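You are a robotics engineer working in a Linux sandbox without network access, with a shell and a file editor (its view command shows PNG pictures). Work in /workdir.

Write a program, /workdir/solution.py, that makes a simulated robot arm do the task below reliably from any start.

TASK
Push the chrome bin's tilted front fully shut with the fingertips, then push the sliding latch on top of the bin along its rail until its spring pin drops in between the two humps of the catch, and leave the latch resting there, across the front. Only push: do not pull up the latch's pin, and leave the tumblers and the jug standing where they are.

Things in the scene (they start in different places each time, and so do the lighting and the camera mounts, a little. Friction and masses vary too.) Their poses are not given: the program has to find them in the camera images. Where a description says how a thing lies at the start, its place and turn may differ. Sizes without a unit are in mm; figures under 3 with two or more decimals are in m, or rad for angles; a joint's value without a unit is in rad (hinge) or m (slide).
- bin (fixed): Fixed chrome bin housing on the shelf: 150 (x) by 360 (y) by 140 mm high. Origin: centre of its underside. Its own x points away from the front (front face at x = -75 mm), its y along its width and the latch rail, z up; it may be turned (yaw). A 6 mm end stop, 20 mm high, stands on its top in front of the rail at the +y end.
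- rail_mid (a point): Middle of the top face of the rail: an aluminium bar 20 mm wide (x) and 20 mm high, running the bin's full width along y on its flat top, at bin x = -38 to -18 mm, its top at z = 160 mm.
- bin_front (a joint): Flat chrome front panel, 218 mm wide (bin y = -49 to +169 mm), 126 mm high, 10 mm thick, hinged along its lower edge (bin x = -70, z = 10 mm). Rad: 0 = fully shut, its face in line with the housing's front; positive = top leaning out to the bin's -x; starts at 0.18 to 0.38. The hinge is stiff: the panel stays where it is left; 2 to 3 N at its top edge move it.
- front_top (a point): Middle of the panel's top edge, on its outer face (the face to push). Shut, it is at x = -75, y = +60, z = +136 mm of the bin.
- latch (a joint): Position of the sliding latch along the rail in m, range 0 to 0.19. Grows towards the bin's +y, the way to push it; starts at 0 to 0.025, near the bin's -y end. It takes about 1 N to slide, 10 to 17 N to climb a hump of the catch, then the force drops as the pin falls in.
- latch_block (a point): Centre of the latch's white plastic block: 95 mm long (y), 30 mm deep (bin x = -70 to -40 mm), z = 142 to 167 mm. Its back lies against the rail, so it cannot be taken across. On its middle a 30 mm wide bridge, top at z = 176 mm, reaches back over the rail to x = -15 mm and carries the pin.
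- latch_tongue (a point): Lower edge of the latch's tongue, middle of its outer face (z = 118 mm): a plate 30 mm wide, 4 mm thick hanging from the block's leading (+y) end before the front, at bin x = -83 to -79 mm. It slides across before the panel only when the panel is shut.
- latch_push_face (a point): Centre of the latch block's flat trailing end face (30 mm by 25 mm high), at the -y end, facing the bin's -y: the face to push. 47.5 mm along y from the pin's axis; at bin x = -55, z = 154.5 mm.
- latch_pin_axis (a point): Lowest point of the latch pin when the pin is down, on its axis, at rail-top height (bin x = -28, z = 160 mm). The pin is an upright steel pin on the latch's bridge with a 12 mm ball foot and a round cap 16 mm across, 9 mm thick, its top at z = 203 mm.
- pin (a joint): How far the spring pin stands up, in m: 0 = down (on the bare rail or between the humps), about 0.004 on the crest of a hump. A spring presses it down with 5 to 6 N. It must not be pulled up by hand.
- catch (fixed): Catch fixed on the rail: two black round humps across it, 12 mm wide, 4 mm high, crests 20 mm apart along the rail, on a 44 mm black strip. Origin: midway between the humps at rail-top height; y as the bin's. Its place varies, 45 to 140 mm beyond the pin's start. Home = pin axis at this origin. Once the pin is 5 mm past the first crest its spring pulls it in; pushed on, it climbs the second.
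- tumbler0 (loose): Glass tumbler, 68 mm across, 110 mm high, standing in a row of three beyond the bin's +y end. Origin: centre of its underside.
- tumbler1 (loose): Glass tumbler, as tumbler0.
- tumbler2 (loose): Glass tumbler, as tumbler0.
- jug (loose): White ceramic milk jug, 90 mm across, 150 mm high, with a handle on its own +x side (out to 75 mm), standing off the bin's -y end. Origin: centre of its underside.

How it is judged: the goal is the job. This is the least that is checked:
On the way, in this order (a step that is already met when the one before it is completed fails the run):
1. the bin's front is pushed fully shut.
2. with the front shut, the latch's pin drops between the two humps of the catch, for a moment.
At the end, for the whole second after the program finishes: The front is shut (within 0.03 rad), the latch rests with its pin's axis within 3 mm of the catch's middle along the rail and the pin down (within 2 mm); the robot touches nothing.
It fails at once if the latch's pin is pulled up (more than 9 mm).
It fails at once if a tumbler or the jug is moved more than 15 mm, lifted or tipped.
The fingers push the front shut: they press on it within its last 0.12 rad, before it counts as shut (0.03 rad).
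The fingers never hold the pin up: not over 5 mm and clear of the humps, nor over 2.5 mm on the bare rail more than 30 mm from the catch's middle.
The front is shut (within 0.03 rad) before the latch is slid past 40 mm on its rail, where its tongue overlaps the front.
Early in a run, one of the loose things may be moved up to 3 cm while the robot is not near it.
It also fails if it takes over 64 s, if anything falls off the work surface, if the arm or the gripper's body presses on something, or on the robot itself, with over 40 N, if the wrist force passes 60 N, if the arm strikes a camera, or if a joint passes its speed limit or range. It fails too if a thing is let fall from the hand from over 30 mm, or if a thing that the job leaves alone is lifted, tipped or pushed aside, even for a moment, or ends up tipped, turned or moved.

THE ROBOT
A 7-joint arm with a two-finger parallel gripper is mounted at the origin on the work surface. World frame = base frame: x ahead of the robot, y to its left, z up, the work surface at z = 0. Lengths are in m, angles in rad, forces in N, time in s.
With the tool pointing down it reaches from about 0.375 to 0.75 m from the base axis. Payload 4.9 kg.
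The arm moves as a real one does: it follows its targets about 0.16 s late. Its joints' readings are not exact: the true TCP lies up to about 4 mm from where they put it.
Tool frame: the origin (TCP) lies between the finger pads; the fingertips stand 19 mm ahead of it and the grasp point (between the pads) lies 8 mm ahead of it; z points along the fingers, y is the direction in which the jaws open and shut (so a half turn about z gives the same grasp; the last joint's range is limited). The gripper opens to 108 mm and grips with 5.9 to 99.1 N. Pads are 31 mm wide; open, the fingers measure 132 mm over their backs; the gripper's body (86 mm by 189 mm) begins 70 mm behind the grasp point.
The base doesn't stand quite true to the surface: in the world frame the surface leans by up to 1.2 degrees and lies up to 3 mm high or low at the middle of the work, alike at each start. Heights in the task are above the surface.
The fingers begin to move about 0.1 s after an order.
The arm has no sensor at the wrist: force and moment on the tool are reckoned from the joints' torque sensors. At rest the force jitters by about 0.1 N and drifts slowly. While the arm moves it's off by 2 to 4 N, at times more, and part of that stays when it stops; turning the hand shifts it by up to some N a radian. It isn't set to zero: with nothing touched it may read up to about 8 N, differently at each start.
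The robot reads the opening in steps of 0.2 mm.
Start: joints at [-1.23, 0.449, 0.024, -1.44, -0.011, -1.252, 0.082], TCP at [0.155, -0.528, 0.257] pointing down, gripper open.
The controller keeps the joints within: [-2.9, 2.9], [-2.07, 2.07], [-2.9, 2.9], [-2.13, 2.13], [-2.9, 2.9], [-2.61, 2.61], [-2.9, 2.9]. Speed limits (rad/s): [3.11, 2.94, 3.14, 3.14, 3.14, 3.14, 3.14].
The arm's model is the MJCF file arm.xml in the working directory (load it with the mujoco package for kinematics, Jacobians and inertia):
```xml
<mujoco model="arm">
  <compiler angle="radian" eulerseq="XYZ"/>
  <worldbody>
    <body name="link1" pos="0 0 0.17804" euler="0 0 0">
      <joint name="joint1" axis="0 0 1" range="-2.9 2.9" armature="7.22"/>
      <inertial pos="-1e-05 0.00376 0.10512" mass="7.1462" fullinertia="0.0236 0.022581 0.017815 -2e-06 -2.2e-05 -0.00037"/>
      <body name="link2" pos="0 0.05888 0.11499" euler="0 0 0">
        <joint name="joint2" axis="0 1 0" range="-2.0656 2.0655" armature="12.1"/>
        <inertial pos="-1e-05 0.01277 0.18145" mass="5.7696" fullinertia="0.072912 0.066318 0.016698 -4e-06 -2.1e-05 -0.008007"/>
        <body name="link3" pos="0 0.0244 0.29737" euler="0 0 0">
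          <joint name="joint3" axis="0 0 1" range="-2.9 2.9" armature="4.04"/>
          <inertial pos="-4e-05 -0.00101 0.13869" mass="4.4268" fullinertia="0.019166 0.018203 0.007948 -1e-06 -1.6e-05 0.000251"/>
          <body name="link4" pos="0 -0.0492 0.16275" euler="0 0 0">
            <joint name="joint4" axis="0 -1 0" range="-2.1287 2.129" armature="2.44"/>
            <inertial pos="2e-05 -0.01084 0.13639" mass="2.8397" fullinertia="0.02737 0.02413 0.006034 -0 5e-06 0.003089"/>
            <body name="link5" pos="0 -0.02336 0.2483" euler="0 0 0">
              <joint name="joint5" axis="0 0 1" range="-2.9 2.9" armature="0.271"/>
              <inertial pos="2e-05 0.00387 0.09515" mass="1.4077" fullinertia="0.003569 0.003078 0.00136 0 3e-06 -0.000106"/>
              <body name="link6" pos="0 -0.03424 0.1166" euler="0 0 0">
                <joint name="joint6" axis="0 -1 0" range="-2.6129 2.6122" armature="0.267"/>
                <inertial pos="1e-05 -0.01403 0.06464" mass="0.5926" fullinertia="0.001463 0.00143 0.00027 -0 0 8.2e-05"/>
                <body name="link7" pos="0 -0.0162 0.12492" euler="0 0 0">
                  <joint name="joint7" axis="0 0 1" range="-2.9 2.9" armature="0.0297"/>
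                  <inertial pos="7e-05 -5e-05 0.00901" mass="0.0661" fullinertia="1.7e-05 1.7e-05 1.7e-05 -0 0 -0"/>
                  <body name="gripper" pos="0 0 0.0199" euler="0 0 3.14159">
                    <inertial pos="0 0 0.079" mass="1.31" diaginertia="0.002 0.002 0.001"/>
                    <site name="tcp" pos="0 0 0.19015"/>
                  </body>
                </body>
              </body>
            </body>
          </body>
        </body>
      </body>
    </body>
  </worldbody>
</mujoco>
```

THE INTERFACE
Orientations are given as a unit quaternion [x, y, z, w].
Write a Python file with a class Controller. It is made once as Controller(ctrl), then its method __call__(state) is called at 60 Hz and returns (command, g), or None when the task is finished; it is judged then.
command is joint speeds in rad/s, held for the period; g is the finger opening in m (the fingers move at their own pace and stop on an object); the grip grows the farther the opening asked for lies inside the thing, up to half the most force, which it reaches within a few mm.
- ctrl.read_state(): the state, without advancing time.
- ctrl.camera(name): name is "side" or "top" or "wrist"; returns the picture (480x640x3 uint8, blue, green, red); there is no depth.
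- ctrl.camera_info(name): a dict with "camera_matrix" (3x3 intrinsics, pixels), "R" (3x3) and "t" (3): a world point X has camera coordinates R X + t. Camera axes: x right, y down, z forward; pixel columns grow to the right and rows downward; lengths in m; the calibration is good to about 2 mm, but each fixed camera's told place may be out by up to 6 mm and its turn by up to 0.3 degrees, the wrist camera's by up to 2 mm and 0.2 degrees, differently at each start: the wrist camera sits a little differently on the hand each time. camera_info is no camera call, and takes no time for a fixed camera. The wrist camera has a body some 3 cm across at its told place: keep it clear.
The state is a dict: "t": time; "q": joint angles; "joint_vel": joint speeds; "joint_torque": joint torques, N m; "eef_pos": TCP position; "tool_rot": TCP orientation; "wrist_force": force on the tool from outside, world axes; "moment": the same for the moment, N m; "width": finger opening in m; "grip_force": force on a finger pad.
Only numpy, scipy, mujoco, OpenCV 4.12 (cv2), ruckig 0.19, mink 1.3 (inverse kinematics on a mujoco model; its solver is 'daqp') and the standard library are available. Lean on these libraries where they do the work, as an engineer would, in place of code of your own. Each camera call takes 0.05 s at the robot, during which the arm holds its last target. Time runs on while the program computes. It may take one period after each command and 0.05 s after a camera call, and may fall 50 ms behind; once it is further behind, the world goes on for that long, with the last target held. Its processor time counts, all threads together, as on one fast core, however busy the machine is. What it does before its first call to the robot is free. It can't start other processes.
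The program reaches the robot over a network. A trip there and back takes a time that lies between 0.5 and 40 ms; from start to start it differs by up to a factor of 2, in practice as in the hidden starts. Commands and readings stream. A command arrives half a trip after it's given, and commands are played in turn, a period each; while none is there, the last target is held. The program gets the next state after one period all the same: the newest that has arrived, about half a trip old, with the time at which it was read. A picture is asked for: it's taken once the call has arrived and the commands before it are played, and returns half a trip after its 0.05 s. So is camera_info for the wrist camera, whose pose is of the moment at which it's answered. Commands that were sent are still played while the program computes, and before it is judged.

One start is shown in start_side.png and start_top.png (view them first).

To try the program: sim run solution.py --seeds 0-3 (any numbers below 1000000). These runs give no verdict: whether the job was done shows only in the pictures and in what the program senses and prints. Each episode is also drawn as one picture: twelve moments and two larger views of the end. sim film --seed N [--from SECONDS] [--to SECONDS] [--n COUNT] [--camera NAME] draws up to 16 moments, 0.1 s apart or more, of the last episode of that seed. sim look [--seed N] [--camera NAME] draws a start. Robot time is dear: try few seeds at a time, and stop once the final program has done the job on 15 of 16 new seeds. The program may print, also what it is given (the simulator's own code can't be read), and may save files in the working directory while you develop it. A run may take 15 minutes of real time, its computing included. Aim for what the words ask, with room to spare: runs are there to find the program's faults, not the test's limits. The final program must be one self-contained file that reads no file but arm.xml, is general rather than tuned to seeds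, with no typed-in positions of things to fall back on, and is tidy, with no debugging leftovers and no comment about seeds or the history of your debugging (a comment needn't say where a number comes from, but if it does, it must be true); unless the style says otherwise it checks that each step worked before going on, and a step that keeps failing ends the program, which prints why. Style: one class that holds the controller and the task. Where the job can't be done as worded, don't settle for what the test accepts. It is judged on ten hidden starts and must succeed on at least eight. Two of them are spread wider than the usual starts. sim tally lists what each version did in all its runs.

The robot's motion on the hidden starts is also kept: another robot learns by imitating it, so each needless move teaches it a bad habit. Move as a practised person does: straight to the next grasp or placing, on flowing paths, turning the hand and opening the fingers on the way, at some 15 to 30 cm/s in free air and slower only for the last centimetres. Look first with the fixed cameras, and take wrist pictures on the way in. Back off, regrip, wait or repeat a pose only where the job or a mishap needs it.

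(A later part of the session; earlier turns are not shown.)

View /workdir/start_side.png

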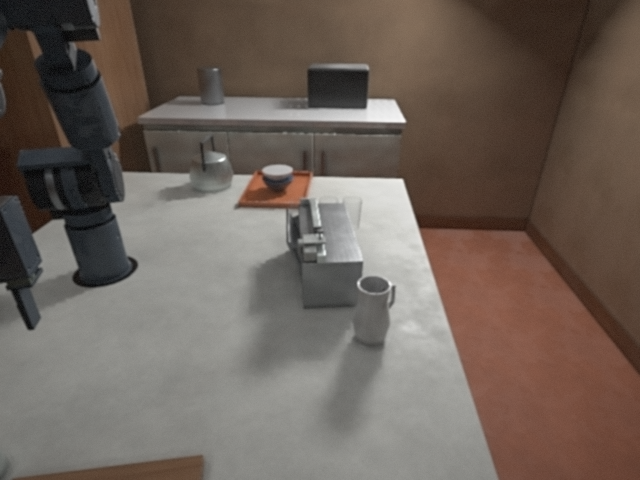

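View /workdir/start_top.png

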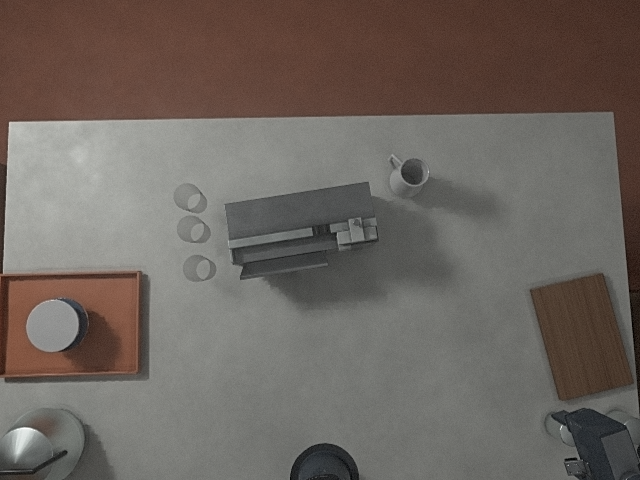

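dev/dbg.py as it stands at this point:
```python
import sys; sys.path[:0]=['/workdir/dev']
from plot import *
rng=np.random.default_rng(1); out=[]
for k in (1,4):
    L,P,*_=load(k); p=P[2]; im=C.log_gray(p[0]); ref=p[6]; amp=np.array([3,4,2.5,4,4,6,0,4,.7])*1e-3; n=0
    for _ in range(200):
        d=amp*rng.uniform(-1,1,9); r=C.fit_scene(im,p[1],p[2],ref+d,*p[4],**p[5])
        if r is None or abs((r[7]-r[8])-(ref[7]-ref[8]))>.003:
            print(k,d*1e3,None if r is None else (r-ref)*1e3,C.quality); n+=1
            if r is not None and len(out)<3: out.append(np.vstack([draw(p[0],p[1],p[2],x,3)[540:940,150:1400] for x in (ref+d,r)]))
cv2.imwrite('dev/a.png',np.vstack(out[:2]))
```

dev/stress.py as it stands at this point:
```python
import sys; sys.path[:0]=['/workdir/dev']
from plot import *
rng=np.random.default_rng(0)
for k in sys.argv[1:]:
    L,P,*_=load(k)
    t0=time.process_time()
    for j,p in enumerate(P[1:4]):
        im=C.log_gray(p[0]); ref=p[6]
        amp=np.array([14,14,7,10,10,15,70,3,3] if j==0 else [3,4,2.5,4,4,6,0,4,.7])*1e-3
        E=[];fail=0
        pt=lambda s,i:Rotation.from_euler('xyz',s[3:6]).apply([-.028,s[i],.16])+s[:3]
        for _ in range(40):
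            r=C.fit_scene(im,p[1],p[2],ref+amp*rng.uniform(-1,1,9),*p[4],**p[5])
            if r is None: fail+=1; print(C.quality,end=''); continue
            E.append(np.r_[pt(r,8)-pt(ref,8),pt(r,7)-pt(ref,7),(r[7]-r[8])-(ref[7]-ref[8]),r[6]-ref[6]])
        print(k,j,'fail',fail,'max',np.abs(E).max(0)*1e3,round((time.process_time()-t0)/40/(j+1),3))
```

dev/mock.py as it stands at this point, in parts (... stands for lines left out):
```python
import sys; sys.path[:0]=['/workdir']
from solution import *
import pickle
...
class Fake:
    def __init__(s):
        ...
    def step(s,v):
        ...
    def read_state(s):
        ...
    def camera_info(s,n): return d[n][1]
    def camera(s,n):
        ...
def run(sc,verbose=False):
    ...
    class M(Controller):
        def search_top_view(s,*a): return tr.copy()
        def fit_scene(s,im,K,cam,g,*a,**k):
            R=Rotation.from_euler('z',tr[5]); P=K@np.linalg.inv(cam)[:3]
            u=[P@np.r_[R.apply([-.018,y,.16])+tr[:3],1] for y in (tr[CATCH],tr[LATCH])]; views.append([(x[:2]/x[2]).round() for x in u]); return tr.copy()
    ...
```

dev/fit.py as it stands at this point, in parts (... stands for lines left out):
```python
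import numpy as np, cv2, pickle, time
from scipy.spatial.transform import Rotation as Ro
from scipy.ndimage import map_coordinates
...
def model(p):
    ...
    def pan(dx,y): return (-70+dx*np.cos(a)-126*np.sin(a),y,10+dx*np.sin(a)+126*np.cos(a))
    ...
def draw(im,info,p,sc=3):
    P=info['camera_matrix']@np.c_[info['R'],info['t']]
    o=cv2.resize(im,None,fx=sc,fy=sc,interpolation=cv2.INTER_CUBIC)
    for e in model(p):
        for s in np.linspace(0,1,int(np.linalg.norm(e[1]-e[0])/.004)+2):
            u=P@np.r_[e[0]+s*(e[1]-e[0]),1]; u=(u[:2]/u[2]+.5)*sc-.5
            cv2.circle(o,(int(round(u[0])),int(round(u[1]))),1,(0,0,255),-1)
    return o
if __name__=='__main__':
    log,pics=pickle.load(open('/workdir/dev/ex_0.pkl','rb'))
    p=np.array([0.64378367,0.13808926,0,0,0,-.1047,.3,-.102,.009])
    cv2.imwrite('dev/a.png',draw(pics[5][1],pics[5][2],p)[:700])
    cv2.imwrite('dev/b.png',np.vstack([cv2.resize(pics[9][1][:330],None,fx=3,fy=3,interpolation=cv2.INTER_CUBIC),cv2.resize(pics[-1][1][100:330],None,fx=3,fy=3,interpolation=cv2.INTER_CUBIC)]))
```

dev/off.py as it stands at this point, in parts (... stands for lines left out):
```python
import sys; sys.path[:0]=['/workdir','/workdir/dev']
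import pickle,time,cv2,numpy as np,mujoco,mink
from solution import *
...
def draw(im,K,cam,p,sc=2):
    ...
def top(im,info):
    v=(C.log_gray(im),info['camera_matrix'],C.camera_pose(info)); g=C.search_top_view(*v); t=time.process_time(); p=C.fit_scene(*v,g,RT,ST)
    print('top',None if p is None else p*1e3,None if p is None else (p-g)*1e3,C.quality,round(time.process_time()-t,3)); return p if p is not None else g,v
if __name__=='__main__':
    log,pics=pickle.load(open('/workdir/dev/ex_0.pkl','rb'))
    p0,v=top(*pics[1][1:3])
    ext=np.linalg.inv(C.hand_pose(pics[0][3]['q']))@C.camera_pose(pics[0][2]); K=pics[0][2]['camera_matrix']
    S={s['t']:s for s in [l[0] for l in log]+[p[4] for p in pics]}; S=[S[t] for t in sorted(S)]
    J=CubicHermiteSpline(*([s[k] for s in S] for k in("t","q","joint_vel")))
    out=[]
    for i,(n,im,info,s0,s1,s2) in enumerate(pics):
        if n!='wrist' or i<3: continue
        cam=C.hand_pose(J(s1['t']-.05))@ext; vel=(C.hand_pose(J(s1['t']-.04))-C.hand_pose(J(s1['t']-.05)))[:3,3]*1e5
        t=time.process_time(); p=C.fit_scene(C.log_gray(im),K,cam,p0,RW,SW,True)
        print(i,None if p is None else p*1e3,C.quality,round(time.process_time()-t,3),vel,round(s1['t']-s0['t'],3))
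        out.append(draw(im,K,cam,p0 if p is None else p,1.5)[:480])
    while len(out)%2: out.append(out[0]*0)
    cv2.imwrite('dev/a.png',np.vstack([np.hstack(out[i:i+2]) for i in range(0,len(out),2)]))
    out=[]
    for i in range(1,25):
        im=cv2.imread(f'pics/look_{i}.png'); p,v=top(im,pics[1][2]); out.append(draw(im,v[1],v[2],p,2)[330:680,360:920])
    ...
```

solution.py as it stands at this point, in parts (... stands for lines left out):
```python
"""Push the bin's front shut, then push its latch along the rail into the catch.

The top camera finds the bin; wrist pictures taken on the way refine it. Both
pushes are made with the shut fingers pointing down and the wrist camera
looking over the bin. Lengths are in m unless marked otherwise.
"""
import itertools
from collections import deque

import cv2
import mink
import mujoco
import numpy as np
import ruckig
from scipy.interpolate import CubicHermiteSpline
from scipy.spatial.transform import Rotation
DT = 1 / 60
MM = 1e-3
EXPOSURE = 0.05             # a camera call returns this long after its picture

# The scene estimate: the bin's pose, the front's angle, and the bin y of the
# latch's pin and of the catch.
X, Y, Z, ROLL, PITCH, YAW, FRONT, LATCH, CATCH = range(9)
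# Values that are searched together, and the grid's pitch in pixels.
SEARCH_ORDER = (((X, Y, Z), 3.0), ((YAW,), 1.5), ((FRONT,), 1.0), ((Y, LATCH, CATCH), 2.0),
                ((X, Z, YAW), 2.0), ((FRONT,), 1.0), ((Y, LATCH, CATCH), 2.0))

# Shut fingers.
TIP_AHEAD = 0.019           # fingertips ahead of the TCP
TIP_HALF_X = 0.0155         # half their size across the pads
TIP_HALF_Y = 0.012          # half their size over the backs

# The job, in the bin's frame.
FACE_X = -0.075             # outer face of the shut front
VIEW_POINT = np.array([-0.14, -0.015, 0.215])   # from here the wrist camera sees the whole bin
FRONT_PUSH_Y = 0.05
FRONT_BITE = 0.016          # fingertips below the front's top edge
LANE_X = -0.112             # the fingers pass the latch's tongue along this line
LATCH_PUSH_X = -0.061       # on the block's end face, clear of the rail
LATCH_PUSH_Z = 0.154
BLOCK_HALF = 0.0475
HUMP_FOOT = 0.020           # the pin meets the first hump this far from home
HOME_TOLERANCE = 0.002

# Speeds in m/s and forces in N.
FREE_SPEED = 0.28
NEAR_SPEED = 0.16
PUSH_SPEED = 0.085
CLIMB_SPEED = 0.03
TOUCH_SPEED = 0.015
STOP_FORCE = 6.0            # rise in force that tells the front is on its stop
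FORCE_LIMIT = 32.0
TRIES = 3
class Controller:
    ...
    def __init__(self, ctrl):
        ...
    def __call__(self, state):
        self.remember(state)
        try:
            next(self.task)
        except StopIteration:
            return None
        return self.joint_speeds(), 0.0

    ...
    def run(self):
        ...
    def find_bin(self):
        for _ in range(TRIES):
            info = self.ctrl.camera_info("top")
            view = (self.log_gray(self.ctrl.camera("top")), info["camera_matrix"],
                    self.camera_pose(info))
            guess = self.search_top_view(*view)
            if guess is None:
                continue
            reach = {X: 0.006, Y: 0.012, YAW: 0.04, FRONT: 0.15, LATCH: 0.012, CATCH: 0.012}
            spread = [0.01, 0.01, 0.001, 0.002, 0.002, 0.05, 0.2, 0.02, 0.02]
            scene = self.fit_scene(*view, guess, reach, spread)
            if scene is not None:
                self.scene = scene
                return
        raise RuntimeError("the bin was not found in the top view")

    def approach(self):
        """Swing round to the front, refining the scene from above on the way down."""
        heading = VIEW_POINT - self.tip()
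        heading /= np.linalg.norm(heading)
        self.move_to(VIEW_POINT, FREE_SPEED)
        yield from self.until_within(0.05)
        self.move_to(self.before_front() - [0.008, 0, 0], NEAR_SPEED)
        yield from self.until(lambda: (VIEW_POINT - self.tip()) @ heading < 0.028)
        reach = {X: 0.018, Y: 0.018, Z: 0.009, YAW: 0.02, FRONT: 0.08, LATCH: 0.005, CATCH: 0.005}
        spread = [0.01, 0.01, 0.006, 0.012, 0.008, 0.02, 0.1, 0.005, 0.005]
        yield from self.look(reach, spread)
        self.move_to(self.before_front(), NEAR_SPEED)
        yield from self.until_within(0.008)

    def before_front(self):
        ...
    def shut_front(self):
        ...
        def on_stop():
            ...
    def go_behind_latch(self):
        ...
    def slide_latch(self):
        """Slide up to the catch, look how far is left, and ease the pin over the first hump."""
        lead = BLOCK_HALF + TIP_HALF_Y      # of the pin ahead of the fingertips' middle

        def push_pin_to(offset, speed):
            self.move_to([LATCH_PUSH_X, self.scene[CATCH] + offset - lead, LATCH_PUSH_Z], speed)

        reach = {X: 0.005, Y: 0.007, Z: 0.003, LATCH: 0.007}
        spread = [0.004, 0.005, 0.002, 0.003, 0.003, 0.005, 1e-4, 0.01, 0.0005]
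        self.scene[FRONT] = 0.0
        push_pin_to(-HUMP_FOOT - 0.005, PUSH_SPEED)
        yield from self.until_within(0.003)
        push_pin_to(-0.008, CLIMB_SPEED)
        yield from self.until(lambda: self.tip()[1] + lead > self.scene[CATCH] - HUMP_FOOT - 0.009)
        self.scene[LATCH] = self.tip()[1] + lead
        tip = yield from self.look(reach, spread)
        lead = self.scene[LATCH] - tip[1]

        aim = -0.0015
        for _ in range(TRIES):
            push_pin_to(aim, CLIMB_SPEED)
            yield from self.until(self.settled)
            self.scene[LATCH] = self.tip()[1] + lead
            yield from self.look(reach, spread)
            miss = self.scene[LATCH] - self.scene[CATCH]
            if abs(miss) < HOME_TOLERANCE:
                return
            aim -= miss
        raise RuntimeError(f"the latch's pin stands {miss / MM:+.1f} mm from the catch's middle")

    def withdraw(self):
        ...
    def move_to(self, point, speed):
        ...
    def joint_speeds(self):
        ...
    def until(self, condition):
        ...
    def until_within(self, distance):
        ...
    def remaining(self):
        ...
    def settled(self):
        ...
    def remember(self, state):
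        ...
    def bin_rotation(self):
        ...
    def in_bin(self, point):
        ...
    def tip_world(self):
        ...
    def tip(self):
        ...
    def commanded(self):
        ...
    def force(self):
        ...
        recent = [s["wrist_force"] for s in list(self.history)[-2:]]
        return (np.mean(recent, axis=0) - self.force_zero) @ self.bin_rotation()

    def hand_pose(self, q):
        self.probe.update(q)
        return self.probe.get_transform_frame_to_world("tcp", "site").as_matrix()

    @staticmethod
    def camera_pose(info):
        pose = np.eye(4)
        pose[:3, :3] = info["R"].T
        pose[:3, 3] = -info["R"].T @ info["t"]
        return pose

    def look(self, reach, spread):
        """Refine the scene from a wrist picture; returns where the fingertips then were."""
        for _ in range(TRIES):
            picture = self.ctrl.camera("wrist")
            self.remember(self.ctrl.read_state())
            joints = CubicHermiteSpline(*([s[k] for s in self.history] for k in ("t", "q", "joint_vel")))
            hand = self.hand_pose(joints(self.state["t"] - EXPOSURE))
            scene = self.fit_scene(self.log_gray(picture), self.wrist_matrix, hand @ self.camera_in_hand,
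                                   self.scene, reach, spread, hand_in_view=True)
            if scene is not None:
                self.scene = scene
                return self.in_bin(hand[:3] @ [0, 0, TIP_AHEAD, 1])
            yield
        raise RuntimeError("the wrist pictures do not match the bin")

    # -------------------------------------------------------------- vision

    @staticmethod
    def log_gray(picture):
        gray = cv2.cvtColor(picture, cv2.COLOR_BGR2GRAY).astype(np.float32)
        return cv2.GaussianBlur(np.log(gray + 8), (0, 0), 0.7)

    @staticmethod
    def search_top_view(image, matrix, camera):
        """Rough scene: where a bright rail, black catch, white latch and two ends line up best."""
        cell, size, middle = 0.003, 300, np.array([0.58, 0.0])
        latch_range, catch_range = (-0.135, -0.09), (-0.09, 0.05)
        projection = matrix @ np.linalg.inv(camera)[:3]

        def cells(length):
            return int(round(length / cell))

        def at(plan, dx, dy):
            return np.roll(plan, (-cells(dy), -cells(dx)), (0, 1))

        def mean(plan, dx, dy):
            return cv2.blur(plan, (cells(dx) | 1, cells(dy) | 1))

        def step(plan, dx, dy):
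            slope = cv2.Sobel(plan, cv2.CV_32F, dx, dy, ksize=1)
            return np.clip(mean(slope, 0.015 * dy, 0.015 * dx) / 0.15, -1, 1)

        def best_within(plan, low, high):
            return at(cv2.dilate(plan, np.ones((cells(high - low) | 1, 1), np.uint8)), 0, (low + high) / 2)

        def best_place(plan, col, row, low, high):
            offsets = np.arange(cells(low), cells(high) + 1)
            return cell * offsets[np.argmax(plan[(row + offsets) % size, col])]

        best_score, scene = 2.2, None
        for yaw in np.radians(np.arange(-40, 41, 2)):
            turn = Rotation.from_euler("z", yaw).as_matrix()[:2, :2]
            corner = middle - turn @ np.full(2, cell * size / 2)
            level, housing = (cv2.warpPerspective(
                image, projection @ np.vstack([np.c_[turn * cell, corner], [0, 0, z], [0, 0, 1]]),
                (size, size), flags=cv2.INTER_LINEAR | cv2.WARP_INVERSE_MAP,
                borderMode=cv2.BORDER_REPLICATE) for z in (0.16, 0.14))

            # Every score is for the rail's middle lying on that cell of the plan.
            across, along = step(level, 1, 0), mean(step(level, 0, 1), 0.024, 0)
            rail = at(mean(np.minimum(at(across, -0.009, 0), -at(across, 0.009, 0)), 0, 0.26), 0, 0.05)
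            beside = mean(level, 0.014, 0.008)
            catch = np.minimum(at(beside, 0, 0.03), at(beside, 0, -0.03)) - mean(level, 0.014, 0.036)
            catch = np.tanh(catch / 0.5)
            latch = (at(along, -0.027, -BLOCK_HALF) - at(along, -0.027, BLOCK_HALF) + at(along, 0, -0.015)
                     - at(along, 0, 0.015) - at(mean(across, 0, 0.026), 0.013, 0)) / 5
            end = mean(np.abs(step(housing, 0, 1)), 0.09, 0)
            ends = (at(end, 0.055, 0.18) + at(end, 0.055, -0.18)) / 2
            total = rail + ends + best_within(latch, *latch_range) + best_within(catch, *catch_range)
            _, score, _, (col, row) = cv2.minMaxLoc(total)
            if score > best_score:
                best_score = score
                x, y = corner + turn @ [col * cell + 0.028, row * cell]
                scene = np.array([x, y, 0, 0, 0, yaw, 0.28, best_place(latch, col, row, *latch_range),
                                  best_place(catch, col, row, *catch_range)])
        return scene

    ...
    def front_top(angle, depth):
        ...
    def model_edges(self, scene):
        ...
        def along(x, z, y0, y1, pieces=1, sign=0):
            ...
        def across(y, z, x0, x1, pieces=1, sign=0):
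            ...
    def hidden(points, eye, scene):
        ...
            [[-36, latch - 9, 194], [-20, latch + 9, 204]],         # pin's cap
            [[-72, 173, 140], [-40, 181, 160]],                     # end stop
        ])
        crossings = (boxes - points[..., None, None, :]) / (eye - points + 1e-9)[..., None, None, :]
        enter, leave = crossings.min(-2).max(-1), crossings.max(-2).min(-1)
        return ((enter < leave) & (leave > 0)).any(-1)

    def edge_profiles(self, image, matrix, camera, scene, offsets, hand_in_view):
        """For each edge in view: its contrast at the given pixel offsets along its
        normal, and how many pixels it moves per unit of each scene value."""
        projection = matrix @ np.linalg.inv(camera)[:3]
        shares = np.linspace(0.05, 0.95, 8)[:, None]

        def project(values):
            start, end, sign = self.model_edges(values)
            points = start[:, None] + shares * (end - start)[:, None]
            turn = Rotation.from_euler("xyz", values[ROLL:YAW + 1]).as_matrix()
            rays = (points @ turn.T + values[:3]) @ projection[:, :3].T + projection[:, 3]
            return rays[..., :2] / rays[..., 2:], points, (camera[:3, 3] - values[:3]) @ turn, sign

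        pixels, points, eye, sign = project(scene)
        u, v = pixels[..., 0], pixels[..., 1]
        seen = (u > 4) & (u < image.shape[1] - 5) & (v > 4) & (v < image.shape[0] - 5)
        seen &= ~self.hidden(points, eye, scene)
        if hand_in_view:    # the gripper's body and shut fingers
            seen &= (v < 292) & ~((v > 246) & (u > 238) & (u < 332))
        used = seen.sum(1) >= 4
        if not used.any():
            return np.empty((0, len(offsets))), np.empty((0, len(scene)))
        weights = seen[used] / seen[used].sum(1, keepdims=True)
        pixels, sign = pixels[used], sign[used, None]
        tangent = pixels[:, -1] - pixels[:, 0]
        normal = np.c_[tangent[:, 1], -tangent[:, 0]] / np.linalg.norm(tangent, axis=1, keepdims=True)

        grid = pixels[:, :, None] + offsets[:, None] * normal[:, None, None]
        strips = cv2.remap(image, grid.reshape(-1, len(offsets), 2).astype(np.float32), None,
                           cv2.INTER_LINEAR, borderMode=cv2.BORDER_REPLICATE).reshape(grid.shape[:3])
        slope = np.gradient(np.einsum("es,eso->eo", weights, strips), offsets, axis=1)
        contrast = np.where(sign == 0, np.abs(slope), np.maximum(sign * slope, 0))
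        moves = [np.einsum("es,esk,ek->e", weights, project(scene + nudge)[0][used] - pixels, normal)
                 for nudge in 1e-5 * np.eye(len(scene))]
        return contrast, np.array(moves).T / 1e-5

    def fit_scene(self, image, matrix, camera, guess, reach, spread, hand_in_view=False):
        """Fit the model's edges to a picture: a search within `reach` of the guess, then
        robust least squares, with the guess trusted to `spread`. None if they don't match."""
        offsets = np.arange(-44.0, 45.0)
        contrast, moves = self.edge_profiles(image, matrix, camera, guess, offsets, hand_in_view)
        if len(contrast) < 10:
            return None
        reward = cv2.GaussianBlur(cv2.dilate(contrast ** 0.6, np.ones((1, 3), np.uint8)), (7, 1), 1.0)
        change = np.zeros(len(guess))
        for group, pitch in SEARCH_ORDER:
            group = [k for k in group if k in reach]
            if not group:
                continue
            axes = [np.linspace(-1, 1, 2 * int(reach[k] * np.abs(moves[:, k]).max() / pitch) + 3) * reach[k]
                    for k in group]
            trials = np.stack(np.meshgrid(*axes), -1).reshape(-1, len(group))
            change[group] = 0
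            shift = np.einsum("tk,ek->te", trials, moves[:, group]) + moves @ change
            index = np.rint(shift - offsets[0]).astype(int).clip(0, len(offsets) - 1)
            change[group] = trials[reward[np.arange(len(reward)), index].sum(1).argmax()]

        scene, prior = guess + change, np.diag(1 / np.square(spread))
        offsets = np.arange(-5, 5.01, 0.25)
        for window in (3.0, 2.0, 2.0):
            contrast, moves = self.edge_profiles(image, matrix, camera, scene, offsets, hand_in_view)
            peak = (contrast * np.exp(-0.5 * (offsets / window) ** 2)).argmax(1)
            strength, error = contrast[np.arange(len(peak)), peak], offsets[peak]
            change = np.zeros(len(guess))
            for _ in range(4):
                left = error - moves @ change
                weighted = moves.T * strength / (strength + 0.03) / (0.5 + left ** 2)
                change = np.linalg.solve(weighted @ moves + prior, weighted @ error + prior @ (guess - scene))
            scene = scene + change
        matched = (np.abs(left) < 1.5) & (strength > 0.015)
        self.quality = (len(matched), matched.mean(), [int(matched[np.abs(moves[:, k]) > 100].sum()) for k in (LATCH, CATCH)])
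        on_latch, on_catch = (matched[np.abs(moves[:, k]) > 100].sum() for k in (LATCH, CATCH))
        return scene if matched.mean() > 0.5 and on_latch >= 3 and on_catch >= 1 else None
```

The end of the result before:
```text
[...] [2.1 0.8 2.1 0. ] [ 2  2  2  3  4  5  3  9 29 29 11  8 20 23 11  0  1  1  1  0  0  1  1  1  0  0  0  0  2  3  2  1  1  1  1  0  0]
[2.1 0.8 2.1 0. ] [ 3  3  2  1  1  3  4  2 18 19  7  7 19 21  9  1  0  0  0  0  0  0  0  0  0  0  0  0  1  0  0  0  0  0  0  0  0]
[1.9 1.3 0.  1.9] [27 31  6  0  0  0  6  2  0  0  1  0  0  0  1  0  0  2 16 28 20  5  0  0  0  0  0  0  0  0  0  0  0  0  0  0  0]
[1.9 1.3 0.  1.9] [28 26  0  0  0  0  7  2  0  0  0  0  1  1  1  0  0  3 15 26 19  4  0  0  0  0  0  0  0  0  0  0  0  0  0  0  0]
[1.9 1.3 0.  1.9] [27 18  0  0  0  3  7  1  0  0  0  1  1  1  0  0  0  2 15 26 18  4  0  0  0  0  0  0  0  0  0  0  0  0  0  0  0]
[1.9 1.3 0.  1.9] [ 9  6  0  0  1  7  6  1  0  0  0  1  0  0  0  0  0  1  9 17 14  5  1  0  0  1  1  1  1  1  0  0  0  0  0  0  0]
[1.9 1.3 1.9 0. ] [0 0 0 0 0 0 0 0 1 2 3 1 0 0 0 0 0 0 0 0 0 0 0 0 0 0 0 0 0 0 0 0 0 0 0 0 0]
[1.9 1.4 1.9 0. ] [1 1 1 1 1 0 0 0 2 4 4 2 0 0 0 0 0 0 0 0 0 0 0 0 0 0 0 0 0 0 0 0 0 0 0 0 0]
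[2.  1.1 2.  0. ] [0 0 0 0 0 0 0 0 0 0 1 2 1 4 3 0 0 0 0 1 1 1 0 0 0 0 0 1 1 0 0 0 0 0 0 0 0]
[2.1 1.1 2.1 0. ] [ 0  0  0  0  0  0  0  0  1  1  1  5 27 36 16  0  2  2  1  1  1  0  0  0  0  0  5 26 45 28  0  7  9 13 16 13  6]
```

```bash
cd /workdir; python - <<'E'
s=open('solution.py').read()
def rep(a,b):
    global s
    assert s.count(a)==1,a
    s=s.replace(a,b)
rep('''        offsets = np.arange(-44.0, 45.0)
''','''        if hand_in_view:    # thin highlights on the humps would pass for the catch's ends
            image = cv2.morphologyEx(image, cv2.MORPH_OPEN, np.ones((1, 11), np.uint8))
        offsets = np.arange(-44.0, 45.0)
''')
rep("FRONT: 0.15","FRONT: 0.11")
open('solution.py','w').write(s)
E
sed -i 's/FRONT: 0.13/FRONT: 0.11/' dev/off.py
sed -i 's/range(40)/range(100)/; s/\/40\//\/100\//' dev/stress.py
python dev/stress.py 0 1 2 3 4;  python dev/off.py | grep ^top | cut -c1-70
```

```text
0 0 fail 0 max [0.3 0.4 2.6 0.5 2.4 3.9 2.6 3.4] 0.031
0 1 fail 0 max [0.5 0.5 0.8 0.5 0.4 0.7 0.3 0. ] 0.026
0 2 fail 0 max [0.3 0.2 0.6 0.3 0.3 0.6 0.1 0. ] 0.025
1 0 fail 0 max [0.3 0.2 3.  0.5 0.3 5.5 0.5 6.3] 0.027
1 1 fail 0 max [0.5 0.8 1.  0.8 0.4 0.9 0.4 0. ] 0.024
1 2 fail 0 max [0.5 0.4 1.5 0.5 0.6 1.5 0.3 0. ] 0.023
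2 0 fail 0 max [0.6 5.  1.2 0.7 0.2 1.  5.1 6.3] 0.027
2 1 fail 0 max [1.1 1.2 1.7 1.  0.5 1.8 0.8 0. ] 0.024
2 2 fail 0 max [0.5 0.4 1.  0.5 0.4 1.  0.2 0. ] 0.022
3 0 fail 0 max [0.3 0.3 1.8 0.6 0.3 3.2 0.5 7.6] 0.028
3 1 fail 0 max [0.9 1.2 1.8 0.7 0.5 1.9 0.8 0. ] 0.024
3 2 fail 0 max [0.2 0.4 1.1 0.2 2.  1.1 2.1 0. ] 0.023
4 0 fail 0 max [0.9 0.4 1.5 0.5 0.2 0.8 0.6 9.3] 0.028
4 1 fail 0 max [1.2 3.  5.8 0.6 2.  5.7 5.1 0. ] 0.024
(34, np.float64(0.7941176470588235), [2, 4])4 2 fail 1 max [0.4 0.4 1.1 0.5 2.1 1.1 2.  0. ] 0.023
top [ 642.6  141.    -0.     0.    -0.1 -104.1  323.1 -105.6    6.2] [
top [ 669.1   42.8   -0.2   -0.     0.1 -206.5  251.5 -106.9   -9.4] [
top [ 635.1   15.5   -0.1   -0.    -0.     3.   361.7 -113.9  -29.9] [
top [ 588.2  -46.2   -0.3    0.     0.1 -208.9  290.  -115.3  -32.2] [
top [ 717.3  -30.6    0.     0.     0.1  -95.9  324.4 -108.8  -34. ] [
top [ 544.6   -7.7    0.3   -0.     0.1  -73.8  346.8 -117.3  -15.8] [
top [ 640.3   83.3    0.3    0.1    0.1 -155.8  207.  -117.3    2.3] [
top [ 612.1  115.5    0.2    0.1   -0.1   89.8  201.4 -129.4  -35.7] [
top [ 649.4   -9.8   -0.3    0.     0.1  135.9  357.3 -106.8    3.9] [
top [ 614.3   34.1   -0.3    0.     0.  -194.5  285.3 -122.   -51.5] [
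top [ 647.2  -75.2   -0.4    0.     0.1 -207.4  253.6 -112.3    6.2] [
top [ 550.9   45.3    0.2    0.    -0.  -156.4  204.3 -106.7  -43.5] [
top [ 642.8  140.9   -0.     0.    -0.1 -104.3  323.  -105.5    6.3] [
top [ 553.7  -96.8    0.2   -0.    -0.1  131.7  315.1 -130.5  -23.1] [
top [ 662.6  -34.6   -0.1   -0.     0.1 -224.2  328.4 -110.1  -50.1] [
top [ 631.2   23.4    0.    -0.     0.2  -54.7  211.1 -119.5  -58.3] [
top [ 595.6   42.2    0.3    0.     0.   -86.6  372.8 -109.8  -32.5] [
top [ 634.2   64.9   -0.3   -0.1   -0.  -217.7  354.6 -124.6  -19.1] [
top [ 667.   198.3    0.1    0.1   -0.  -203.5  346.6 -117.4  -10. ] [
top [ 686.2  -65.6   -0.1    0.1    0.    -3.   324.5 -114.4  -56.9] [
top [ 591.   -10.9    0.2    0.     0.1 -173.9  253.1 -121.8    6.7] [
top [ 656.8  -16.4    0.2   -0.1    0.    67.8  339.7 -126.5    5.4] [
top [ 660.4  115.1   -0.3    0.     0.1 -202.1  368.3 -131.2   -1.9] [
top [ 567.1  -14.9    0.1   -0.    -0.   -30.7  211.1 -112.5  -20.9] [
top [ 637.   -10.9   -0.3    0.     0.1  -39.8  276.7 -114.   -47.6] [
```

```bash
cd /workdir; sed -i 's/for k in (1,4)/for k in (2,)/; s/p=P\[2\]/p=P[1]/; s/np.array(\[3,4,2.5,4,4,6,0,4,.7\])/np.array([14,14,7,10,10,15,70,3,3])/; s/\[540:940,150:1400\]/[0:500,450:1700]/' dev/dbg.py; python dev/dbg.py
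```

View /workdir/dev/a.png

```text
2 [-13.2   7.1   0.5  -3.4   5.8  -5.9  -6.5  -2.2  -0.6] [-1.  -1.  -1.5 -5.8  6.6 -4.1  4.7 -0.1 -4.7] (52, np.float64(0.75), [11, 4])
2 [-12.9   0.8  -0.6  -8.8   2.8  10.6  13.   -1.4   2. ] [-0.5 -1.4 -1.7 -7.9  4.8 -3.   6.5 -0.1 -4.7] (53, np.float64(0.7735849056603774), [11, 4])
2 [-13.1  -8.8   2.4   1.4  -6.8  13.6 -48.4   0.1  -2.1] [ 0.8  0.8 -0.4 -3.1 -4.1 -1.   3.4 -1.4 -5.6] (51, np.float64(0.7058823529411765), [11, 3])
2 [-10.3  -3.2  -2.3   7.5  -1.6 -12.5  59.8   0.7  -2.3] [ 0.1 -0.4 -0.6 -1.7  0.1 -0.9  3.7  0.1 -4.8] (52, np.float64(0.8076923076923077), [13, 4])
2 [-9.3 11.6 -4.8  5.1 -3.7 -4.2  7.5  2.6 -3. ] [ 0.4 -0.3 -0.3 -0.7 -2.  -0.6  2.7  0.1 -4.8] (52, np.float64(0.8269230769230769), [12, 4])
2 [-11.3  -3.5  -0.6   7.8  -1.6  -7.1 -67.2  -1.3   1.7] [ 0.  -0.4 -0.4 -0.1 -0.5 -1.3  2.   0.3 -4.6] (52, np.float64(0.7884615384615384), [11, 3])
2 [-13.4  -9.4  -2.6   0.6  -2.7  11.5 -41.    0.4   1.7] [ 0.3 -1.  -1.2 -5.3 -0.7 -1.3  5.5 -0.  -4.6] (52, np.float64(0.7884615384615384), [11, 4])
2 [-11.6  -5.2  -3.4   4.9  -2.8 -12.4 -18.1  -1.    1.3] [ 0.2 -1.1 -1.1 -4.2 -1.3 -4.2  6.2  0.1 -4.5] (52, np.float64(0.8076923076923077), [12, 4])
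2 [-13.7  -4.8   6.    5.8  -2.3  10.7 -26.9  -0.9  -1.9] [ 0.3  0.   0.1 -0.3 -1.4  0.5  0.5  0.  -4.4] (52, np.float64(0.8076923076923077), [13, 3])
2 [-13.8   0.3   3.2   5.2   4.1  11.6  35.9   2.5  -0.5] [-0.8 -0.4 -0.8 -0.1  5.  -2.7  1.5  0.2 -4.5] (52, np.float64(0.7884615384615384), [13, 4])
2 [-13.   -8.9  -3.   -9.2  -7.8   0.6 -34.7  -1.3   1.4] [ 1.  -0.4 -1.3 -9.3 -4.3 -2.7  8.  -1.3 -5.9] (51, np.float64(0.7254901960784313), [11, 4])
2 [ -8.6  -3.7  -6.8  -1.2  -9.1  -7.7 -39.5  -1.   -2.2] [ 1.2 -1.2 -0.9 -7.  -6.3 -1.6  6.4 -0.2 -5. ] (52, np.float64(0.8269230769230769), [12, 4])
2 [-13.7   3.9  -3.8   9.1  -6.1  -5.5  67.8   0.1   2.5] [ 0.7 -0.4 -0.2 -0.5 -3.8 -0.3  3.1  0.2 -4.7] (52, np.float64(0.7692307692307693), [11, 4])
2 [-12.7  12.6  -4.1  -0.4   8.4  -7.4 -38.2   2.9   2.4] [-1.5 -1.  -1.7 -3.9  9.9 -4.7  4.4  0.1 -4.4] (52, np.float64(0.7692307692307693), [11, 4])
2 [-13.4  12.6   2.   -0.3  -1.  -10.6 -60.7   1.1   2.5] [ 0.1 -0.4 -0.4 -1.6  0.5 -1.6  3.9  0.  -4.8] (52, np.float64(0.7884615384615384), [12, 4])
2 [-13.4  12.5  -4.9   1.1   3.7   8.6   5.9   0.8   2. ] [-0.7 -0.9 -1.4 -4.4  6.9 -1.   4.6  0.1 -4.4] (52, np.float64(0.7692307692307693), [11, 4])
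2 [-13.4  -6.5  -1.6  -9.5  -7.2  -6.1 -22.7  -0.4  -1.2] [ 1.  -1.4 -1.2 -8.6 -5.2 -2.3  7.3 -0.3 -4.9] (52, np.float64(0.7692307692307693), [11, 4])
2 [ -9.9   8.5  -3.9  -0.5  -5.2   7.9 -34.8  -1.4  -2.9] [ 0.7 -0.5 -0.3 -2.8 -3.6 -0.5  3.4 -0.1 -5.1] (52, np.float64(0.7884615384615384), [11, 4])
2 [ -9.3  13.3   1.1  -7.6  -9.5   3.  -64.1  -2.7  -0.5] [ 1.2 -0.7 -0.2 -5.1 -7.2 -0.9  4.4 -0.3 -5.2] (52, np.float64(0.8076923076923077), [12, 4])
2 [-12.5  -8.5  -6.1  -0.9   8.8 -10.4  54.2  -1.1   1.5] [-1.5 -1.4 -2.1 -7.  11.5 -4.2  6.4  0.1 -4.2] (53, np.float64(0.7924528301886793), [11, 4])
```

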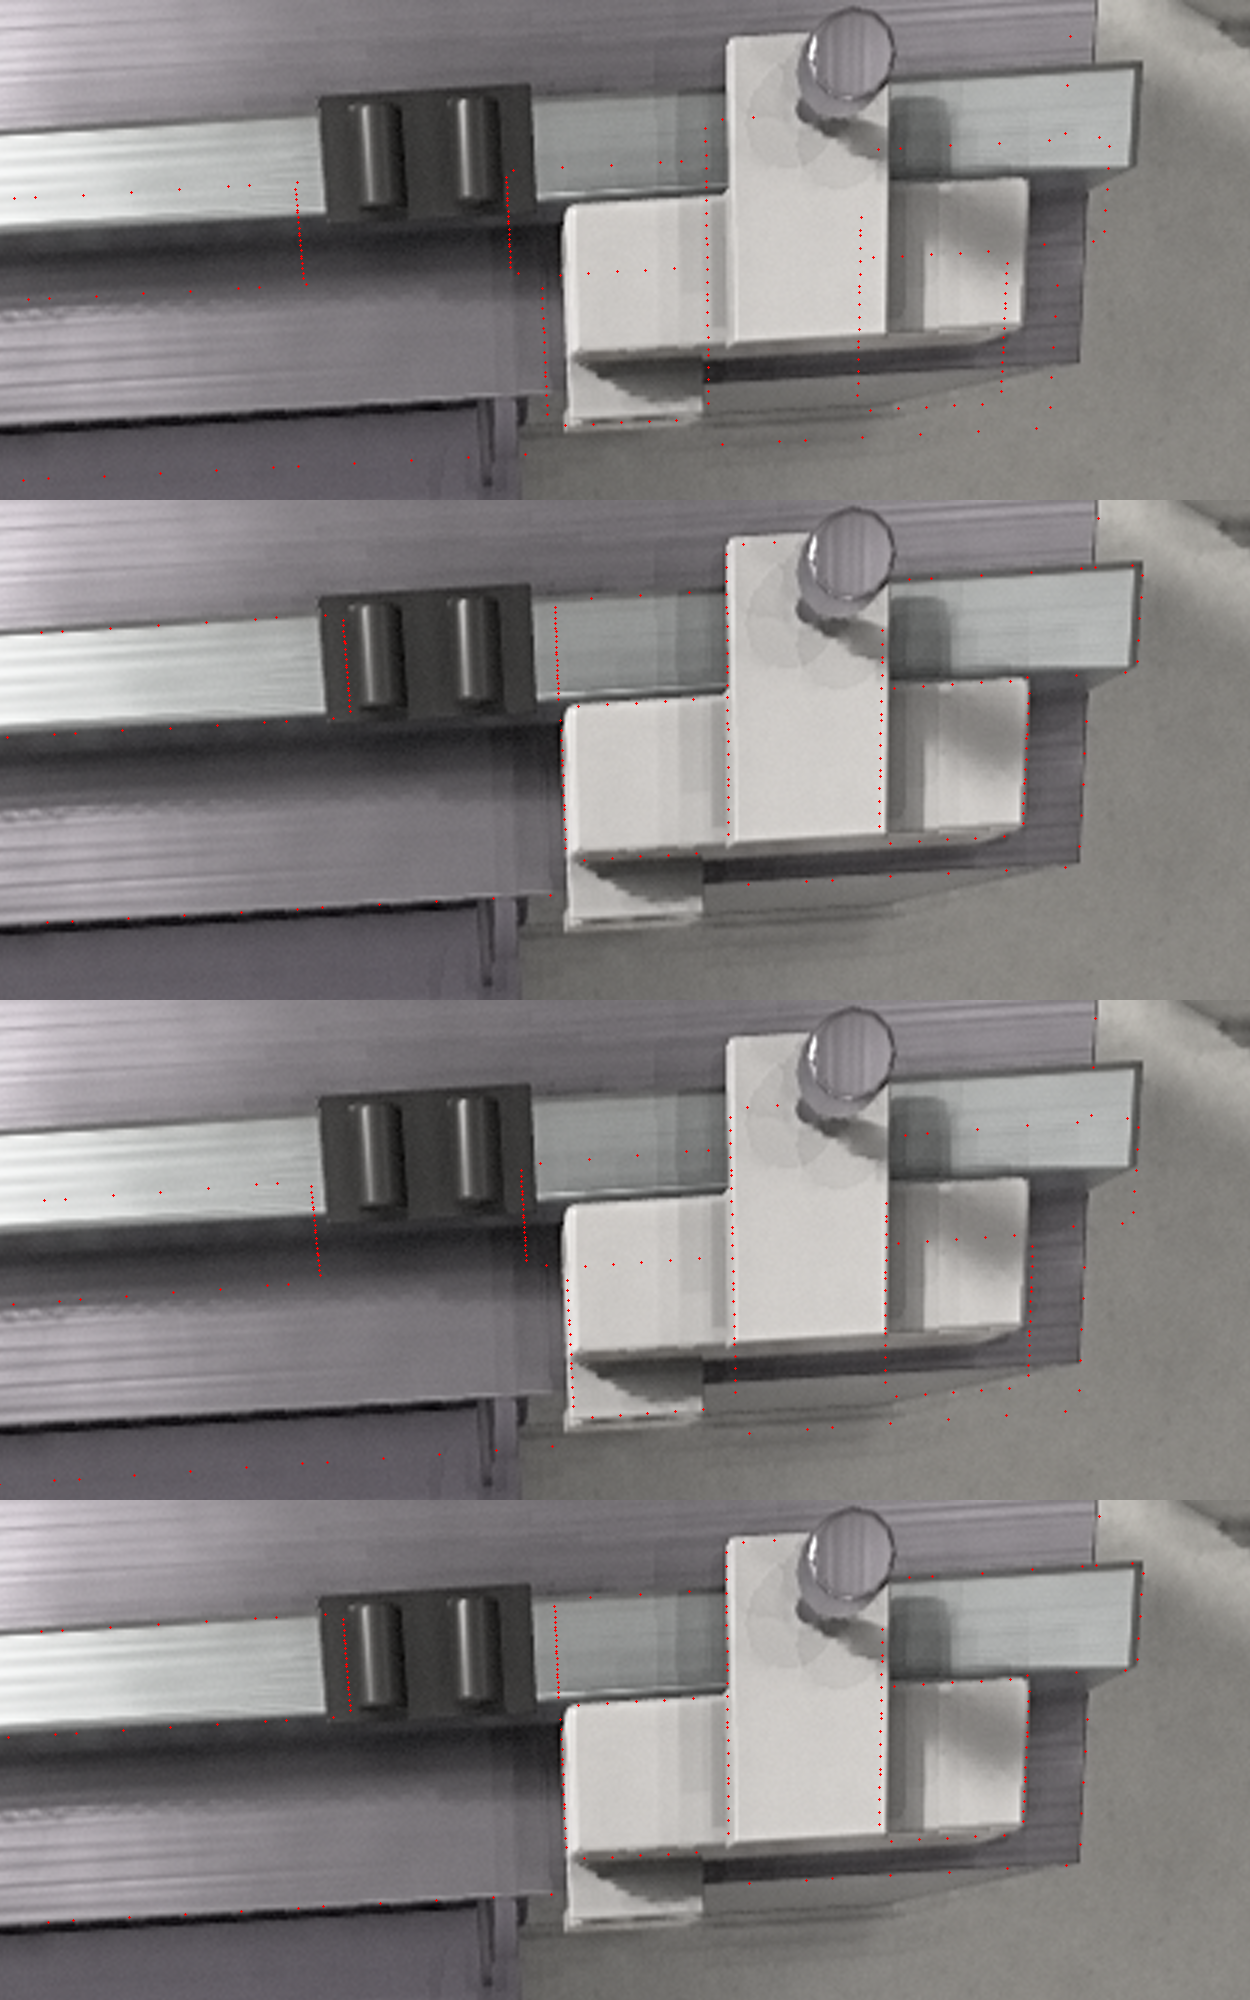

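```bash
cd /workdir; python - <<'E'
s=open('solution.py').read()
def rep(a,b):
    global s
    assert s.count(a)==1,a
    s=s.replace(a,b)
rep('''# Values that are searched together, and the grid's pitch in pixels.
SEARCH_ORDER = (((X, Y, Z), 3.0), ((YAW,), 1.5), ((FRONT,), 1.0), ((Y, LATCH, CATCH), 2.0),
                ((X, Z, YAW), 2.0), ((FRONT,), 1.0), ((Y, LATCH, CATCH), 2.0))
''','''# Rounds of the edge search: values that are searched together, and the grid's pitch in pixels.
SEARCH_ROUNDS = (
    (((X, Y, Z), 3.0), ((YAW,), 1.5), ((FRONT,), 1.0)),
    (((Y, LATCH, CATCH), 2.0), ((X, Z, YAW), 2.0), ((FRONT,), 1.0), ((Y, LATCH, CATCH), 2.0)),
)
''')
a=s.index("    def fit_scene")
s=s[:a]+'''    def search_edges(self, view, guess, reach):
        """The scene within `reach` of the guess whose edges lie on the most contrast."""
        offsets = np.arange(-44.0, 45.0)
        scene = guess.copy()
        for groups in SEARCH_ROUNDS:
            sampled = scene.copy()
            contrast, moves = self.edge_profiles(view, sampled, offsets)
            if len(contrast) < MIN_EDGES:
                break
            reward = cv2.GaussianBlur(cv2.dilate(contrast ** 0.6, np.ones((1, 3), np.uint8)), (7, 1), 1.0)
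            for group, pitch in groups:
                group = [k for k in group if k in reach]
                if not group:
                    continue
                counts = [2 * int(reach[k] * np.abs(moves[:, k]).max() / pitch) + 3 for k in group]
                axes = [np.linspace(-reach[k], reach[k], n) for k, n in zip(group, counts)]
                trials = np.stack(np.meshgrid(*axes), -1).reshape(-1, len(group))
                scene[group] = guess[group]
                shift = np.einsum("tk,ek->te", trials, moves[:, group]) + moves @ (scene - sampled)
                index = np.rint(shift - offsets[0]).astype(int).clip(0, len(offsets) - 1)
                scene[group] += trials[reward[np.arange(len(reward)), index].sum(1).argmax()]
        return scene

    def fit_scene(self, view, guess, reach, spread):
        """Fit the model's edges to a picture: a search, then robust least squares
        with the guess trusted to `spread`. None if the edges don't match."""
        scene = self.search_edges(view, guess, reach)
        prior = np.diag(1 / np.square(spread))
        offsets = np.arange(-5, 5.01, 0.25)
        for window in (3.0, 2.0, 2.0):
            contrast, moves = self.edge_profiles(view, scene, offsets)
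            if len(contrast) < MIN_EDGES:
                return None
            peak = (contrast * np.exp(-0.5 * (offsets / window) ** 2)).argmax(1)
            strength, error = contrast[np.arange(len(peak)), peak], offsets[peak]
            change = np.zeros(len(guess))
            for _ in range(4):
                left = error - moves @ change
                weighted = moves.T * strength / (strength + 0.03) / (0.5 + left ** 2)
                change = np.linalg.solve(weighted @ moves + prior, weighted @ error + prior @ (guess - scene))
            scene = scene + change
        matched = (np.abs(left) < 1.5) & (strength > 0.015)
        on_latch, on_catch = (matched[np.abs(moves[:, k]) > 100].sum() for k in (LATCH, CATCH))
        self.quality = (len(matched), round(float(matched.mean()), 2), int(on_latch), int(on_catch))
        return scene if matched.mean() > 0.5 and on_latch >= 3 and on_catch >= 2 else None
'''
rep("import deque","import deque, namedtuple")
rep("TRIES = 3\n",'''TRIES = 3

# A log-gray picture, its camera's matrix and pose, and where in it the bin can show.
View = namedtuple("View", "image matrix camera clear")
''')
rep("# Rounds of the edge","MIN_EDGES = 10\n# Rounds of the edge")
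rep("def edge_profiles(self, image, matrix, camera, scene, offsets, hand_in_view):","def edge_profiles(self, view, scene, offsets):")
rep('''        projection = matrix @ np.linalg.inv(camera)[:3]
        shares''','''        image, matrix, camera, clear = view
        projection = matrix @ np.linalg.inv(camera)[:3]
        shares''')
rep('''        u, v = pixels[..., 0], pixels[..., 1]
        seen = (u > 4) & (u < image.shape[1] - 5) & (v > 4) & (v < image.shape[0] - 5)
        seen &= ~self.hidden(points, eye, scene)
        if hand_in_view:    # the gripper's body and shut fingers
            seen &= (v < 292) & ~((v > 246) & (u > 238) & (u < 332))
''','''        index = pixels.astype(int).clip(0, np.array(image.shape[::-1]) - 1)
        seen = clear[index[..., 1], index[..., 0]] & ~self.hidden(points, eye, scene)
''')
rep('''    @staticmethod
    def log_gray(picture):
        gray = cv2.cvtColor(picture, cv2.COLOR_BGR2GRAY).astype(np.float32)
        return cv2.GaussianBlur(np.log(gray + 8), (0, 0), 0.7)

    @staticmethod
    def search_top_view(image, matrix, camera):
''','''    @staticmethod
    def make_view(picture, matrix, camera, from_wrist=False):
        gray = cv2.cvtColor(picture, cv2.COLOR_BGR2GRAY).astype(np.float32)
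        image = cv2.GaussianBlur(np.log(gray + 8), (0, 0), 0.7)
        clear = np.zeros(image.shape, bool)
        clear[5:-5, 5:-5] = True
        if from_wrist:
            clear[292:] = clear[246:, 238:332] = False      # the gripper's body and shut fingers
            # Thin highlights on the humps would pass for the catch's ends.
            image = cv2.morphologyEx(image, cv2.MORPH_OPEN, np.ones((1, 11), np.uint8))
        return View(image, matrix, camera, clear)

    @staticmethod
    def search_top_view(view):
''')
rep('''        projection = matrix @ np.linalg.inv(camera)[:3]

        def cells''','''        projection = view.matrix @ np.linalg.inv(view.camera)[:3]

        def cells''')
rep("                image, projection @ np.vstack","                view.image, projection @ np.vstack")
rep('''            view = (self.log_gray(self.ctrl.camera("top")), info["camera_matrix"],
                    self.camera_pose(info))
            guess = self.search_top_view(*view)''','''            view = self.make_view(self.ctrl.camera("top"), info["camera_matrix"], self.camera_pose(info))
            guess = self.search_top_view(view)''')
rep("self.fit_scene(*view, guess","self.fit_scene(view, guess")
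rep('''            scene = self.fit_scene(self.log_gray(picture), self.wrist_matrix, hand @ self.camera_in_hand,
                                   self.scene, reach, spread, hand_in_view=True)
''','''            view = self.make_view(picture, self.wrist_matrix, hand @ self.camera_in_hand, from_wrist=True)
            scene = self.fit_scene(view, self.scene, reach, spread)
''')
rep('''        """Refine the scene from a wrist picture; returns where the fingertips then were."""''','''        """Refine the scene from a wrist picture. Returns where the fingertips
        then were, or None if no picture matches the bin."""''')
rep('''        raise RuntimeError("the wrist pictures do not match the bin")
''','''        return None
''')
rep('''        yield from self.look(reach, spread)
        self.move_to(self.before''','''        if (yield from self.look(reach, spread)) is None:
            raise RuntimeError("the wrist pictures do not match the bin seen from the top")
        self.move_to(self.before''')
rep("reach = {X: 0.005, Y: 0.007, Z: 0.003, LATCH: 0.007}","reach = {X: 0.005, Y: 0.006, Z: 0.002, LATCH: 0.006}")
rep('''        lead = self.scene[LATCH] - tip[1]
''','''        if tip is not None:
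            lead = self.scene[LATCH] - tip[1]
''')
rep('''            yield from self.look(reach, spread)
            miss''','''            if (yield from self.look(reach, spread)) is None:
                raise RuntimeError("the wrist pictures do not show the latch at its catch")
            miss''')
rep("HOME_TOLERANCE = 0.002","HOME_TOLERANCE = 0.0025")
open('solution.py','w').write(s)

w=open('dev/wrap.txt').read()
a=w.index("    def log_gray"); b=w.index("        print(f\"fit")
w=w[:a]+'''    def make_view(s,p,*a,**k):
        s.raw=p; return Base.make_view(p,*a,**k)
    def fit_scene(s,v,g,*a):
        t=time.process_time(); r=super().fit_scene(v,g,*a)
        s.P.append((s.raw,v.matrix,v.camera,g.copy(),a,{},None if r is None else r.copy(),s.state['t']))
'''+w[b:]
open('dev/wrap.txt','w').write(w)
t=open('dev/stress.py').read()
t=t.replace("im=C.log_gray(p[0])","v=C.make_view(*p[:3],True)").replace("C.fit_scene(im,p[1],p[2],ref+amp*rng.uniform(-1,1,9),*p[4],**p[5])","C.fit_scene(v,ref+amp*rng.uniform(-1,1,9),p[4][0] if j==0 else {X: 0.005, Y: 0.006, Z: 0.002, LATCH: 0.006},p[4][1])")
open('dev/stress.py','w').write(t)
t=open('dev/mock.py').read().replace("def fit_scene(s,im,K,cam,g,*a,**k):\n","def fit_scene(s,v,g,*a,**k):\n            K,cam=v.matrix,v.camera\n")
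open('dev/mock.py','w').write(t)
E
python dev/stress.py 0 1 2 3 4; python dev/mock.py | head -4
cat > dev/tops.py <<'E'
import sys; sys.path[:0]=['/workdir/dev']
from off import *
log,pics=pickle.load(open('/workdir/dev/ex_0.pkl','rb')); info=pics[1][2]
for i in range(1,25):
  im=cv2.imread(f'pics/look_{i}.png'); row=[]
  for gain,ang,dx,dy in ((1,0,0,0),(.45,12,40,20),(1.7,-12,-40,-25)):
    M=cv2.getRotationMatrix2D((320,235),ang,1); M[:,2]+=dx,dy
    j=np.clip(cv2.warpAffine(im,M,(640,480),borderMode=cv2.BORDER_REPLICATE)*float(gain)+np.random.normal(0,2,im.shape),0,255).astype(np.uint8)
    v=C.make_view(j,info['camera_matrix'],C.camera_pose(info)); g=C.search_top_view(v); p=None if g is None else C.fit_scene(v,g,RT,ST)
    row.append(None if p is None else (p[5:]*1e3).round())
  print(*row)
E
python dev/tops.py
```

```text
0 0 fail 0 max [0.4 0.3 2.2 0.3 2.2 3.4 2.4 3.7] 0.036
0 1 fail 0 max [0.5 0.6 0.8 0.5 0.4 0.7 0.3 0. ] 0.031
0 2 fail 0 max [0.2 0.2 0.6 0.2 0.3 0.6 0.2 0. ] 0.029
1 0 fail 0 max [0.2 0.3 3.4 0.5 0.4 5.6 0.6 4.9] 0.033
1 1 fail 0 max [0.3 0.6 0.6 0.4 0.3 0.6 0.3 0. ] 0.029
1 2 fail 0 max [0.3 0.5 1.8 0.4 0.8 1.8 0.3 0. ] 0.028
2 0 fail 0 max [0.4 0.1 1.  0.8 0.1 0.6 0.2 5.9] 0.032
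2 1 fail 0 max [1.2 1.2 1.6 0.9 0.5 1.7 0.8 0. ] 0.028
2 2 fail 0 max [0.5 0.4 1.  0.5 0.4 1.  0.2 0. ] 0.027
3 0 fail 0 max [0.2 0.3 1.9 0.2 0.3 1.3 0.6 5.1] 0.032
3 1 fail 0 max [0.9 1.  1.4 0.7 0.3 1.4 0.8 0. ] 0.028
3 2 fail 0 max [0.3 0.4 1.1 0.3 1.6 1.1 1.7 0. ] 0.026
4 0 fail 0 max [0.3 0.4 1.6 0.2 0.2 1.9 0.6 8.6] 0.031
4 1 fail 0 max [0.2 0.8 1.1 0.2 0.3 1.  0.6 0. ] 0.028
(33, 0.82, 2, 4)(34, 0.76, 2, 4)4 2 fail 2 max [0.4 0.3 1.1 0.4 2.  1.1 1.8 0. ] 0.027
done: the front is shut and the latch rests in its catch
[ 490. -200.  330.] t=9.9 vq=0.81 q4=2.08 tilt=0.0 err=0.0 tongue=13 block=14 [183.  46.] [402.  20.]
done: the front is shut and the latch rests in its catch
[ 490. -200. -330.] t=10.1 vq=0.91 q4=2.09 tilt=0.1 err=0.1 tongue=13 block=14 [176.  68.] [393.  54.]
[-208.  249. -107.   -9.] [   4.  253. -103.   -6.] [-418.  254. -111.  -11.]
[   3.  360. -114.  -30.] [ 214.  364. -111.  -27.] [-207.  360. -119.  -32.]
[-209.  290. -115.  -32.] [   3.  291. -113.  -31.] [-417.  292. -120.  -35.]
[ -96.  325. -109.  -34.] [ 116.  326. -105.  -31.] [-306.  322. -113.  -36.]
[ -73.  346. -117.  -16.] [ 135.  353. -114.  -14.] [-283.  349. -122.  -17.]
[-155.  207. -117.    2.] [  57.  210. -113.    5.] [-367.  210. -122.    1.]
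[  89.  201. -130.  -36.] [ 299.  206. -125.  -33.] [-121.  197. -133.  -38.]
[ 136.  356. -106.    4.] [ 350.  364. -104.    6.] [ -75.  353. -111.    3.]
[-194.  285. -122.  -51.] [  18.  287. -120.  -51.] [-404.  285. -128.  -55.]
[-207.  253. -112.    6.] [   3.  254. -109.    8.] [-416.  254. -116.    5.]
[-156.  205. -107.  -44.] [  53.  206. -105.  -43.] [-364.  206. -112.  -46.]
[-104.  323. -106.    6.] [ 106.  326. -101.    8.] [-315.  325. -111.    4.]
[ 132.  312. -130.  -23.] [ 341.  311. -128.  -21.] [ -76.  300. -134.  -25.]
[-224.  328. -110.  -50.] [ -12.  330. -107.  -48.] [-434.  331. -114.  -52.]
[ -55.  211. -119.  -58.] [ 157.  221. -116.  -56.] [-267.  215. -126.  -62.]
[ -87.  373. -110.  -32.] [ 125.  380. -108.  -32.] [-297.  373. -120.  -40.]
[-218.  354. -125.  -19.] [  -6.  350. -120.  -17.] [-427.  359. -130.  -22.]
[-203.  346. -117.  -10.] [  10.  345. -113.   -7.] [-413.  351. -121.  -10.]
[  -2.  324. -114.  -57.] [ 209.  331. -110.  -54.] [-213.  324. -119.  -59.]
[-174.  254. -122.    7.] [  39.  256. -117.   10.] [-382.  255. -129.    2.]
[  68.  340. -127.    6.] [ 278.  345. -122.    8.] [-143.  336. -132.    2.]
[-202.  369. -131.   -2.] [   9.  371. -128.   -1.] [-413.  372. -136.   -3.]
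[ -31.  211. -113.  -21.] [ 181.  213. -109.  -18.] [-240.  209. -118.  -24.]
[ -40.  276. -114.  -48.] [ 170.  280. -111.  -46.] [-251.  274. -118.  -49.]
```

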